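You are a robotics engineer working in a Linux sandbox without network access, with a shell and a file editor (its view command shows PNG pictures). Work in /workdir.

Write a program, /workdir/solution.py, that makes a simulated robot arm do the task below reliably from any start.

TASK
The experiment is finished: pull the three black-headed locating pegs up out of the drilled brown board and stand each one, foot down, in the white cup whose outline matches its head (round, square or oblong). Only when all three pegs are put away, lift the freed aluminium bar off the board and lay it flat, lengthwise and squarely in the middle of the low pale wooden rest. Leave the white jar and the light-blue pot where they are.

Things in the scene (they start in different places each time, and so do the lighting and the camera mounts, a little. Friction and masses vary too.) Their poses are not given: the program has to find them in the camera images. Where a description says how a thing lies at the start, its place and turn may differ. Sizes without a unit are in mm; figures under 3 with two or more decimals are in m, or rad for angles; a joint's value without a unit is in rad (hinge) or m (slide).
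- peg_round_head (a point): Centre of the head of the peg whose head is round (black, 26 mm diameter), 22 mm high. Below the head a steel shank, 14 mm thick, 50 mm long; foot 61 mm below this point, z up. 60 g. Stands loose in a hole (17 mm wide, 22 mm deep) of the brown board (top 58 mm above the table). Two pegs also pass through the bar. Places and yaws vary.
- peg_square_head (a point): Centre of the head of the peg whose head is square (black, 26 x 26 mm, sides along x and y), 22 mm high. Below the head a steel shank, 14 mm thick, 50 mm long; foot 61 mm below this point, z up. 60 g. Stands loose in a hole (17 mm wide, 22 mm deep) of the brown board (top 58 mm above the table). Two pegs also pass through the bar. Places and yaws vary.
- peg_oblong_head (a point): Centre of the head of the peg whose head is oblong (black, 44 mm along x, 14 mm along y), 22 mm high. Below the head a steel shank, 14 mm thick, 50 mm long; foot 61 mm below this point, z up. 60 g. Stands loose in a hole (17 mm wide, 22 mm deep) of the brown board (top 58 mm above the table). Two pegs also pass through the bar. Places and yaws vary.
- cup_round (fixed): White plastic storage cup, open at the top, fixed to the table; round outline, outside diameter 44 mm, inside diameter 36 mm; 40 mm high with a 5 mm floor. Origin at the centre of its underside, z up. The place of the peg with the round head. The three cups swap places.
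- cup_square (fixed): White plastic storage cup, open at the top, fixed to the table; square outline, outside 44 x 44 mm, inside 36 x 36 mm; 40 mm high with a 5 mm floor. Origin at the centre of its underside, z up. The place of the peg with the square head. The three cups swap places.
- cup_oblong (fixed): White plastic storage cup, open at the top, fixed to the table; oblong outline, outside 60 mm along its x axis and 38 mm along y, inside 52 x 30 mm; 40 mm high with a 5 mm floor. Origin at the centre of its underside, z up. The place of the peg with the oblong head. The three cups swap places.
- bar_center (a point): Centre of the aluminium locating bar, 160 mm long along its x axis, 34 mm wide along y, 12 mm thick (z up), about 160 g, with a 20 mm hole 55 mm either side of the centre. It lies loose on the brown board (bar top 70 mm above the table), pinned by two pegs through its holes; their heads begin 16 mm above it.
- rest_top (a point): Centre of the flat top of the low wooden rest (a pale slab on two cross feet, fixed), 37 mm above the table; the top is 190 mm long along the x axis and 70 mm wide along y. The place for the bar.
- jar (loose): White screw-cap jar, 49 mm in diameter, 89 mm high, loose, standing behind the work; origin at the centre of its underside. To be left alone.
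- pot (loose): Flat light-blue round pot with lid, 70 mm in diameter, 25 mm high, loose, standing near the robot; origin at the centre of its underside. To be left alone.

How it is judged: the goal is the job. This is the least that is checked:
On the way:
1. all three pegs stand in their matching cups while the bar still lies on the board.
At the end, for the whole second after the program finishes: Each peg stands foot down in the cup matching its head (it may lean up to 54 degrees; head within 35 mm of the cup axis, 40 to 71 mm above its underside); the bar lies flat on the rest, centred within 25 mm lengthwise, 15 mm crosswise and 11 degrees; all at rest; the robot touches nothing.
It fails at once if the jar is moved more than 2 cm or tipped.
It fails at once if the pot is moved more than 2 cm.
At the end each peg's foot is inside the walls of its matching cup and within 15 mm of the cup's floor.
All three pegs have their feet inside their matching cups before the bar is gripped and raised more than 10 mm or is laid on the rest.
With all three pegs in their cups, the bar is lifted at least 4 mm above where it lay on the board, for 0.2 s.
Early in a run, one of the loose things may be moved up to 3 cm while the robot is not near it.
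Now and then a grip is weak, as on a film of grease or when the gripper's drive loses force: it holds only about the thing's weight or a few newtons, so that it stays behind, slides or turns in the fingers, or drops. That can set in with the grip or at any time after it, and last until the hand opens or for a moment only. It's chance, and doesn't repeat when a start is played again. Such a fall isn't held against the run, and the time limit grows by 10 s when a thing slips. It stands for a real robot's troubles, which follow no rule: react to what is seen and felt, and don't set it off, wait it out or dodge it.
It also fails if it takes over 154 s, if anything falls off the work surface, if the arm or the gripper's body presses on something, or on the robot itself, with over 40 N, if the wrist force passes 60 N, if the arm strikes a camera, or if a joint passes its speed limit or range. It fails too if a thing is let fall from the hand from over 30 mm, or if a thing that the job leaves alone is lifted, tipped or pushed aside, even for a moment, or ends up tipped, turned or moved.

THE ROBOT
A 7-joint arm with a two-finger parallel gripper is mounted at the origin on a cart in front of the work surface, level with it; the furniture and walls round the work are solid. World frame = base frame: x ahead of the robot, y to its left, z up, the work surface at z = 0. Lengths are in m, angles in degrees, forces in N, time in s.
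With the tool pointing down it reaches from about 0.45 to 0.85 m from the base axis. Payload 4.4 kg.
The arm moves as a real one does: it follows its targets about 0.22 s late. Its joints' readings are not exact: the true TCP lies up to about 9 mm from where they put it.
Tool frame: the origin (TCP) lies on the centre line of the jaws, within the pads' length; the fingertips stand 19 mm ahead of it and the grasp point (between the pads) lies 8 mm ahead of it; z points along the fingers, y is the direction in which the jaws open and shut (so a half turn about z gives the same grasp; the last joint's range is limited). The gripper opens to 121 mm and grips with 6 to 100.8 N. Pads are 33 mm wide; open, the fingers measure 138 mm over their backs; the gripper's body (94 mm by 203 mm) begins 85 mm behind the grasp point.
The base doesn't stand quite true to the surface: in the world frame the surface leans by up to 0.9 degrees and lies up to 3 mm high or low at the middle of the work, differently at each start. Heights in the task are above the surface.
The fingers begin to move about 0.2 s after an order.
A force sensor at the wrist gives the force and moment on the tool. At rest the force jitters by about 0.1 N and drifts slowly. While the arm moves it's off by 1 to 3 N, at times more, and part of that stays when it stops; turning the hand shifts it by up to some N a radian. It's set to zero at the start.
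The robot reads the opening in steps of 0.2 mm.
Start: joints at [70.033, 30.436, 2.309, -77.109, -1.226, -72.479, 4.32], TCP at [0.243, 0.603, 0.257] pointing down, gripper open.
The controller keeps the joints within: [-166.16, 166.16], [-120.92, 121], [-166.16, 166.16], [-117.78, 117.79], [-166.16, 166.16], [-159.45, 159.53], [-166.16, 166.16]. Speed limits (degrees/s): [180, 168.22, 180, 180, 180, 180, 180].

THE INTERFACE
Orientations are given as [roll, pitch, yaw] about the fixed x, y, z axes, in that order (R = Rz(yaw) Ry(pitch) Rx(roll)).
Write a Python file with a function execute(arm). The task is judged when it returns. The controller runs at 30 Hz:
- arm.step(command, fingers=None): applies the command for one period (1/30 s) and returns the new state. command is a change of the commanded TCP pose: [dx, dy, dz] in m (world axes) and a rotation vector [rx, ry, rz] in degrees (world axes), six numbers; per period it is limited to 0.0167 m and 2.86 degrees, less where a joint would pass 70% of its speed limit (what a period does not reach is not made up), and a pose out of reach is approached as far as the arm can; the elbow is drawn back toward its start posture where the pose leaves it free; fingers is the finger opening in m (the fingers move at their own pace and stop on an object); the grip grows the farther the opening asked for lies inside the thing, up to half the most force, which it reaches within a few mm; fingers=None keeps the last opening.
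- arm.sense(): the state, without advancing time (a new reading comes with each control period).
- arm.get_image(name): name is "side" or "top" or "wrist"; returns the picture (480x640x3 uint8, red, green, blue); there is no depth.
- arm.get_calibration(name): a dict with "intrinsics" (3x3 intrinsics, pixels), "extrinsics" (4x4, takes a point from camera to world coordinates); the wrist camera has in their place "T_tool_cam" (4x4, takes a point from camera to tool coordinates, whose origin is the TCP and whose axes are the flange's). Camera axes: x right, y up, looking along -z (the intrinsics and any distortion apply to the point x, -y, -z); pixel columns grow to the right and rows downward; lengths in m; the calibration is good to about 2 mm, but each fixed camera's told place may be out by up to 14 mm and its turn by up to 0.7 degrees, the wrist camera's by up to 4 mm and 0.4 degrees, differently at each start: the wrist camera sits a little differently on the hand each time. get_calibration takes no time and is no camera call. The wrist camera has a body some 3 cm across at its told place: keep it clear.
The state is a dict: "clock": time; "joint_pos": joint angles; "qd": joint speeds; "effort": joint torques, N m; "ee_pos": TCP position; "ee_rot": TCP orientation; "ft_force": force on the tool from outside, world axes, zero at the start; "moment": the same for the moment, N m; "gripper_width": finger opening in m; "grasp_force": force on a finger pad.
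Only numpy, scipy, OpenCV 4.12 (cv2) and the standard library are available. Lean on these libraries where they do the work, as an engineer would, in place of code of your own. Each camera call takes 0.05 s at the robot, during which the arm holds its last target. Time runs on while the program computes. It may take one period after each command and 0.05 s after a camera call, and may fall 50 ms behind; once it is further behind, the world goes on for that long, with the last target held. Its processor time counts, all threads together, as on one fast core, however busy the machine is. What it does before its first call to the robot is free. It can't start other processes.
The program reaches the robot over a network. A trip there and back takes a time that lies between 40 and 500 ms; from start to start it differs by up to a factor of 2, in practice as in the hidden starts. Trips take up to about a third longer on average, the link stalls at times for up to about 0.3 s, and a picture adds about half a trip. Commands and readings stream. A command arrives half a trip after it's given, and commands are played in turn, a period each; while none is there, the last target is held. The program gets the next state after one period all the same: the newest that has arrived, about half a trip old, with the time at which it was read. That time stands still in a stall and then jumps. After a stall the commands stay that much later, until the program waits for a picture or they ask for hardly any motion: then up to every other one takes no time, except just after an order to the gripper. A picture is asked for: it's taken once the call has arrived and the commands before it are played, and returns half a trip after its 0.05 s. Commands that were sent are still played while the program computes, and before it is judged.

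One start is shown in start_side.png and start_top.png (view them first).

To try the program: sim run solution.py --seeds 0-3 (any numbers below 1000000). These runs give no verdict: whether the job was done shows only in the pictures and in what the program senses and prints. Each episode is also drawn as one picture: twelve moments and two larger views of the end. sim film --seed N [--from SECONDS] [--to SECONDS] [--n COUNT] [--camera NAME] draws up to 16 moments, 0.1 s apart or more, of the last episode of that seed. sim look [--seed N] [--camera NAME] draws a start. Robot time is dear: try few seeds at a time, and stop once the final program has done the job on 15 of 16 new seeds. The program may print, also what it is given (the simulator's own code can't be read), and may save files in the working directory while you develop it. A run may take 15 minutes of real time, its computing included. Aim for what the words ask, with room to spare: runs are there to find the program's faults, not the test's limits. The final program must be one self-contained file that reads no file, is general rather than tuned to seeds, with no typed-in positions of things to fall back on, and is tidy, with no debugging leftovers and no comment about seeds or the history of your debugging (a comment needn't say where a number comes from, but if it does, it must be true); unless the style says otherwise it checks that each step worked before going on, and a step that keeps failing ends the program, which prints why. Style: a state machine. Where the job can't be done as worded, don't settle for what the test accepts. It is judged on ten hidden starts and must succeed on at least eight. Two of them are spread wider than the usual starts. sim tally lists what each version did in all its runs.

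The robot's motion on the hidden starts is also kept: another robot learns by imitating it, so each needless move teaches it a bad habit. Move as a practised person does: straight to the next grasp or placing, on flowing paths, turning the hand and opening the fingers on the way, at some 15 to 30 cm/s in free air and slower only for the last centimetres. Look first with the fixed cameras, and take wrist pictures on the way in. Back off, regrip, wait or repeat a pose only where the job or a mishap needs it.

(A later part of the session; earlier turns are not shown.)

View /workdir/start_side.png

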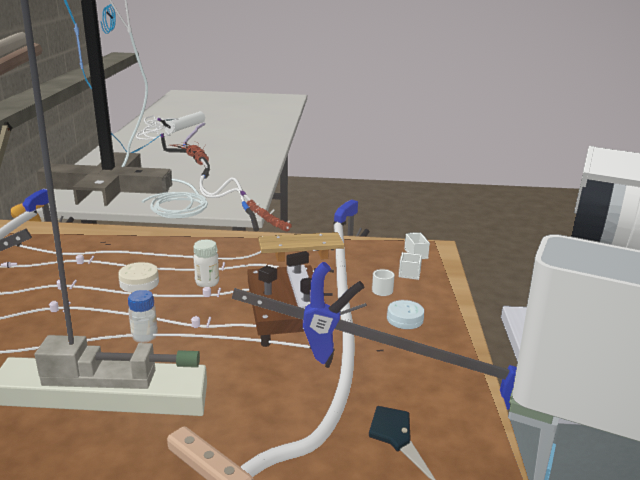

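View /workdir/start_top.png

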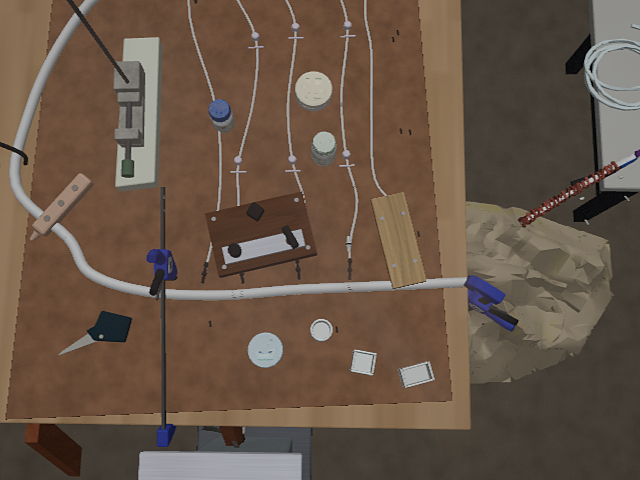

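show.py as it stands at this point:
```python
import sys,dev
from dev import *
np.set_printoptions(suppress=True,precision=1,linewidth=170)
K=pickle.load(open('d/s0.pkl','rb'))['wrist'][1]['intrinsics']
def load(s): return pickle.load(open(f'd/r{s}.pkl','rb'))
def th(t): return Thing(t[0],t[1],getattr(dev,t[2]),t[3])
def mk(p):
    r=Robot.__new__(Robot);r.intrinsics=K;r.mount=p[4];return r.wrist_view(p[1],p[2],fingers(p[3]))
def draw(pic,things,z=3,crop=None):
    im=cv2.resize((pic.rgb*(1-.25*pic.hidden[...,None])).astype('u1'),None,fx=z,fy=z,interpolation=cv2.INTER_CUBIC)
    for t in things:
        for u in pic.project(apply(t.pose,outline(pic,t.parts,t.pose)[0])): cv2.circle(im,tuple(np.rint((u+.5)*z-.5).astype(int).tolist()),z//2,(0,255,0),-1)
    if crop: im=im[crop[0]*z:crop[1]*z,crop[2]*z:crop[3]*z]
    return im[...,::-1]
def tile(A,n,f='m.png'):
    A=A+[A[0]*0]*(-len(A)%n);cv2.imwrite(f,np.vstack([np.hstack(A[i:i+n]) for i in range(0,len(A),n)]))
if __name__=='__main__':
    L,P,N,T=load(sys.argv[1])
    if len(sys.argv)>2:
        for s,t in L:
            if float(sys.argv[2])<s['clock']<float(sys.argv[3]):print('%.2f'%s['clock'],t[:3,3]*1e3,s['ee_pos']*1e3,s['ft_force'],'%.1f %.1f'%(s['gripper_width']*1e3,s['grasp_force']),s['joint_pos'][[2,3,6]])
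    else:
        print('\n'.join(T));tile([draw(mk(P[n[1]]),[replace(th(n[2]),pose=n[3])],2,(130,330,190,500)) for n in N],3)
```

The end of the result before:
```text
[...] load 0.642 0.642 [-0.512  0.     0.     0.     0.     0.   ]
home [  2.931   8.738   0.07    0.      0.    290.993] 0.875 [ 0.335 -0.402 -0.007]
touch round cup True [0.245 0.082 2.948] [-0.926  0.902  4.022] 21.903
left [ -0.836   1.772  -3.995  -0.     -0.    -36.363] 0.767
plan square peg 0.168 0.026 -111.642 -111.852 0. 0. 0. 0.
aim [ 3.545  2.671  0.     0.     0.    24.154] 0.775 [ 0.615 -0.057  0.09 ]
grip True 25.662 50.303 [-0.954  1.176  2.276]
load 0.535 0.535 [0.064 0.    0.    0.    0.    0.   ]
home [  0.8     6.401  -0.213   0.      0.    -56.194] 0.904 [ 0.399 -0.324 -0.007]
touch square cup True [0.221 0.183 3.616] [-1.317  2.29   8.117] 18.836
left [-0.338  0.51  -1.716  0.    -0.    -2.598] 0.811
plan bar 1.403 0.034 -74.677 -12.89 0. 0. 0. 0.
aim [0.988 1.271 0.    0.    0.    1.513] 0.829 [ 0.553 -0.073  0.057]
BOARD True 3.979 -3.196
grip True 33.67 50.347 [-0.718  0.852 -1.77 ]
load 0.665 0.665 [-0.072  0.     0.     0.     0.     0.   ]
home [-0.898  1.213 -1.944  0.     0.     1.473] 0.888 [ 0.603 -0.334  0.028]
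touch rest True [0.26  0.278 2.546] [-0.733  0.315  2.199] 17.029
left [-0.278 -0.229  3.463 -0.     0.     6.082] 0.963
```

```bash
cd /workdir; python3 show.py 2 | tail -8; python3 show.py 2 24.5 28 | awk 'NR%2'; python3 show.py 4 33 36.5| awk 'NR%3==0'; python3 -c "
from show import *
tile([draw(mk(load(s)[1][k]),[],1) for s,k in ((2,0),(2,1),(1,0))],3,'m2.png')"
```

View /workdir/m2.png

View /workdir/pics/film_21_4.png

```text
inhand [0.025 0.128 2.28 ]
== carry 20.983
pic 22.617 22.792
load 0.564 0.564 [0.026 0.    0.    0.    0.    0.   ]
home [ -4.857 -17.641  -7.637   0.      0.    -33.049] 0.984 [ 0.384 -0.15  -0.007]
== set_down 23.792
touch oblong cup True [ 0.16   0.283 -2.54 ] [-0.626  0.27   8.191] 4.064
== release 27.075
24.52 [ 386.6 -150.9   65.9] [ 387.1 -150.8   67.1] [-0.3 -0.4  1.7] 14.0 0.8 [ -25.7 -116.5   83.1]
24.59 [ 386.6 -150.9   65.7] [ 387.1 -150.8   66.9] [ 0.1 -0.3  2.2] 14.0 0.9 [ -25.7 -116.5   83.1]
24.66 [ 386.6 -150.9   65.4] [ 387.  -150.8   66.7] [-0.  -0.4  2.6] 14.0 1.1 [ -25.7 -116.5   83.1]
24.73 [ 386.6 -150.9   65.2] [ 387.  -150.8   66.5] [-0.1 -0.4  2.6] 14.0 1.2 [ -25.7 -116.5   83.1]
24.79 [ 386.6 -150.9   65. ] [ 387.  -150.8   66.3] [-0.1 -0.5  2.8] 14.0 1.3 [ -25.7 -116.5   83. ]
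24.86 [ 386.6 -150.9   64.8] [ 386.9 -150.7   66.1] [-0.2 -0.5  3.2] 14.0 1.3 [ -25.7 -116.5   83. ]
24.93 [ 386.6 -150.9   64.6] [ 386.9 -150.7   65.8] [ 0.  -0.3  3.2] 14.0 1.4 [ -25.7 -116.5   83. ]
24.99 [ 386.6 -150.9   64.4] [ 386.9 -150.7   65.6] [-0.1 -0.1  3.2] 14.0 1.5 [ -25.7 -116.5   82.9]
25.06 [ 386.6 -150.9   64.1] [ 386.9 -150.7   65.4] [-0.1 -0.4  3.1] 14.0 1.5 [ -25.7 -116.5   82.9]
25.06 [ 386.6 -150.9   64. ] [ 386.9 -150.7   65.4] [-0.1 -0.4  3.1] 14.0 1.5 [ -25.7 -116.5   82.9]
25.19 [ 386.6 -150.9   63.9] [ 386.9 -150.6   64.9] [ 0.1 -0.2  2.8] 14.0 1.5 [ -25.7 -116.5   82.9]
25.25 [ 386.6 -150.9   63.4] [ 386.9 -150.6   64.7] [-0.1 -0.3  2.7] 14.0 1.6 [ -25.7 -116.5   82.8]
25.32 [ 386.6 -150.9   63.2] [ 386.9 -150.6   64.6] [-0.3 -0.3  2.7] 14.0 1.6 [ -25.7 -116.5   82.8]
25.39 [ 386.6 -150.9   63.1] [ 386.9 -150.6   64.4] [-0.1 -0.1  2.9] 14.0 1.5 [ -25.7 -116.5   82.8]
25.46 [ 386.6 -150.9   62.9] [ 386.9 -150.6   64.2] [-0.3 -0.2  2.9] 14.0 1.5 [ -25.7 -116.5   82.8]
25.52 [ 386.6 -150.9   62.6] [ 386.9 -150.5   63.9] [-0.2 -0.3  3.4] 14.0 1.5 [ -25.7 -116.5   82.7]
25.59 [ 386.6 -150.9   62.4] [ 386.9 -150.5   63.6] [-0.4 -0.3  3.2] 14.0 1.5 [ -25.7 -116.6   82.7]
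25.66 [ 386.6 -150.9   62.1] [ 386.9 -150.5   63.4] [-0.1 -0.4  3.4] 14.0 1.5 [ -25.7 -116.6   82.7]
25.72 [ 386.6 -150.9   61.9] [ 386.9 -150.5   63.2] [-0.1 -0.5  3. ] 14.0 1.4 [ -25.7 -116.6   82.6]
25.79 [ 386.6 -150.9   61.6] [ 386.9 -150.4   62.9] [-0.4 -0.3  3. ] 14.0 1.4 [ -25.7 -116.6   82.6]
25.85 [ 386.6 -150.9   61.4] [ 386.9 -150.4   62.7] [-0.1 -0.3  3. ] 14.0 1.4 [ -25.7 -116.6   82.6]
25.93 [ 386.6 -150.9   61.1] [ 386.9 -150.4   62.4] [ 0.3 -0.3  3.1] 14.0 1.4 [ -25.7 -116.6   82.5]
25.99 [ 386.6 -150.9   60.9] [ 386.9 -150.4   62.1] [ 0.2 -0.5  2.7] 14.0 1.3 [ -25.7 -116.6   82.5]
26.05 [ 386.6 -150.9   60.6] [ 386.9 -150.4   61.9] [ 0.2 -0.1  3.1] 14.0 1.3 [ -25.7 -116.6   82.5]
26.12 [ 386.6 -150.9   60.3] [ 386.9 -150.3   61.6] [-0.  -0.6  2.7] 14.0 1.3 [ -25.7 -116.6   82.4]
26.19 [ 386.6 -150.9   60.1] [ 386.9 -150.3   61.4] [ 0.  -0.5  2.8] 14.0 1.3 [ -25.7 -116.6   82.4]
26.26 [ 386.6 -150.9   59.9] [ 386.9 -150.4   61.1] [-0.1 -0.5  2.5] 14.0 1.3 [ -25.7 -116.6   82.4]
26.32 [ 386.6 -150.9   59.6] [ 386.9 -150.5   60.9] [-0.6 -0.3  2.4] 14.0 1.2 [ -25.8 -116.6   82.3]
26.39 [ 386.6 -150.9   59.4] [ 386.8 -150.5   60.7] [-0.4 -0.5  2.3] 14.0 1.2 [ -25.8 -116.6   82.3]
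26.45 [ 386.6 -150.9   59.1] [ 386.8 -150.6   60.5] [-0.3 -0.6  2.2] 14.0 1.2 [ -25.8 -116.6   82.2]
26.52 [ 386.6 -150.9   58.9] [ 386.8 -150.6   60.2] [-0.3 -0.5  2.2] 14.0 1.2 [ -25.8 -116.6   82.2]
26.58 [ 386.6 -150.9   58.7] [ 386.8 -150.6   60. ] [-0.5 -0.9  2.1] 14.0 1.1 [ -25.8 -116.6   82.2]
26.66 [ 386.6 -150.9   58.4] [ 386.8 -150.6   59.7] [-0.4 -0.6  2.2] 14.0 1.1 [ -25.8 -116.6   82.1]
26.73 [ 386.6 -150.9   58.2] [ 386.8 -150.6   59.5] [-0.8 -0.8  2. ] 14.0 1.1 [ -25.8 -116.7   82.1]
26.79 [ 386.6 -150.9   58. ] [ 386.8 -150.6   59.3] [-0.6 -0.7  2.5] 14.0 1.1 [ -25.8 -116.7   82.1]
26.86 [ 386.6 -150.9   57.7] [ 386.8 -150.6   59. ] [-0.7 -0.7  2.5] 14.0 1.1 [ -25.8 -116.7   82. ]
26.93 [ 386.6 -150.9   57.5] [ 386.8 -150.6   58.8] [-0.7 -0.5  2.3] 14.0 1.0 [ -25.8 -116.7   82. ]
26.98 [ 386.6 -150.9   57.3] [ 386.8 -150.6   58.6] [-0.6 -0.3  2.1] 14.0 1.0 [ -25.8 -116.7   82. ]
27.06 [ 386.6 -150.9   57.1] [ 386.8 -150.7   58.4] [-0.6  0.2  7.3] 14.0 3.6 [ -25.8 -116.7   81.9]
27.12 [ 386.6 -150.9   58.4] [ 386.8 -150.7   58.3] [-0.9  0.6 10.2] 14.0 5.0 [ -25.8 -116.7   81.9]
27.18 [ 386.6 -150.9   58.4] [ 386.8 -150.7   58.3] [-1.   1.2 13. ] 14.0 6.4 [ -25.8 -116.7   81.9]
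27.26 [ 386.6 -150.9   58.4] [ 386.8 -150.7   58.3] [-0.6  2.4 12.7] 14.0 6.4 [ -25.9 -116.7   81.9]
27.32 [ 386.6 -150.9   58.4] [ 386.8 -150.7   58.3] [-0.5  2.7 11.5] 14.0 6.0 [ -25.9 -116.7   81.8]
27.38 [ 386.6 -150.9   58.4] [ 386.7 -150.7   58.3] [-1.1  3.8 10.6] 14.2 5.0 [ -25.9 -116.7   81.8]
33.10 [ 593.4 -341.8   61.8] [ 594.  -341.3   63.1] [ 0.5 -0.2 -1.2] 33.9 16.4 [-12.  -79.3 145.2]
33.21 [ 593.4 -341.8   61.6] [ 593.8 -341.5   62.9] [ 0.7  0.3 -1.3] 33.9 16.4 [-11.5 -79.5 145.5]
33.30 [ 593.4 -341.8   61.3] [ 593.7 -341.7   62.7] [ 1.  0. -1.] 33.9 16.4 [-11.1 -79.6 145.8]
33.41 [ 593.4 -341.8   61. ] [ 593.6 -341.7   62.3] [ 0.9  0.1 -1.4] 33.9 16.4 [-10.6 -79.7 146.1]
33.51 [ 593.4 -341.8   60.7] [ 593.5 -341.8   62. ] [ 0.9  0.3 -1.4] 33.9 16.4 [-10.1 -79.8 146.4]
33.61 [ 593.4 -341.8   60.5] [ 593.5 -341.8   61.8] [ 0.8  0.1 -1.5] 33.9 16.4 [ -9.7 -80.  146.7]
33.71 [ 593.4 -341.8   60.2] [ 593.5 -341.8   61.5] [ 1.  -0.3 -1.3] 33.9 16.4 [ -9.3 -80.1 146.9]
33.81 [ 593.4 -341.8   59.9] [ 593.5 -341.8   61.2] [ 1.   0.2 -1.1] 33.9 16.4 [ -8.9 -80.2 147.2]
33.84 [ 593.4 -341.8   59.7] [ 593.5 -341.8   61.1] [ 1.2  0.1 -1.3] 33.9 16.4 [ -8.8 -80.2 147.3]
33.84 [ 593.4 -341.8   59.6] [ 593.5 -341.8   61.1] [ 1.2  0.1 -1.3] 33.9 16.4 [ -8.8 -80.2 147.3]
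34.10 [ 593.4 -341.8   59.2] [ 593.5 -341.8   60.6] [0.9 0.3 0.3] 33.9 16.4 [ -7.9 -80.5 147.8]
34.20 [ 593.4 -341.8   59.1] [ 593.5 -341.9   60.5] [1.  0.4 1. ] 33.9 16.4 [ -7.8 -80.5 147.9]
34.30 [ 593.4 -341.8   59. ] [ 593.5 -341.9   60.4] [0.8 0.2 1.6] 33.9 16.4 [ -7.6 -80.6 148. ]
34.41 [ 593.4 -341.8   60.4] [ 593.5 -341.9   60.3] [0.6 0.2 1.7] 33.9 16.4 [ -7.4 -80.6 148.2]
34.51 [ 593.4 -341.8   60.4] [ 593.5 -341.9   60.1] [0.9 0.3 2. ] 33.9 16.3 [ -7.1 -80.7 148.4]
34.59 [ 593.4 -341.8   60.4] [ 593.5 -341.9   60. ] [0.6 0.7 4.1] 33.9 16.3 [ -6.8 -80.8 148.6]
34.70 [ 593.4 -341.8   60.4] [ 593.5 -341.9   60. ] [0.6 0.4 3. ] 33.9 16.3 [ -6.5 -80.9 148.8]
34.81 [ 593.4 -341.8   60.4] [ 593.5 -341.8   60.1] [ 1.1 -0.   0.2] 33.9 16.3 [ -6.2 -81.  149. ]
35.27 [ 593.4 -341.8   61. ] [ 593.5 -341.8   60.8] [ 1.   0.  -0.1] 67.7 0.0 [ -5.  -81.2 149.7]
35.36 [ 593.4 -341.8   66.4] [ 593.5 -341.8   60.8] [ 1.2  0.2 -0.3] 67.9 0.0 [ -4.9 -81.3 149.8]
35.47 [ 593.4 -341.8   78.6] [ 593.6 -341.9   61.2] [ 0.8 -0.1 -0.5] 67.9 0.0 [ -4.8 -81.3 149.9]
35.56 [ 593.4 -341.8   96.6] [ 593.1 -341.6   63.2] [ 0.8 -0.1 -1. ] 67.9 0.0 [ -4.7 -81.3 150. ]
35.67 [ 593.4 -341.8  110.9] [ 592.5 -341.2   70.9] [ 1.2  0.8 -1.8] 67.9 0.0 [ -4.5 -81.  150.2]
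35.77 [ 593.4 -341.8  118.7] [ 593.1 -341.5   84.2] [ 1.3  0.9 -0.2] 67.9 0.0 [ -4.4 -80.5 150.3]
```

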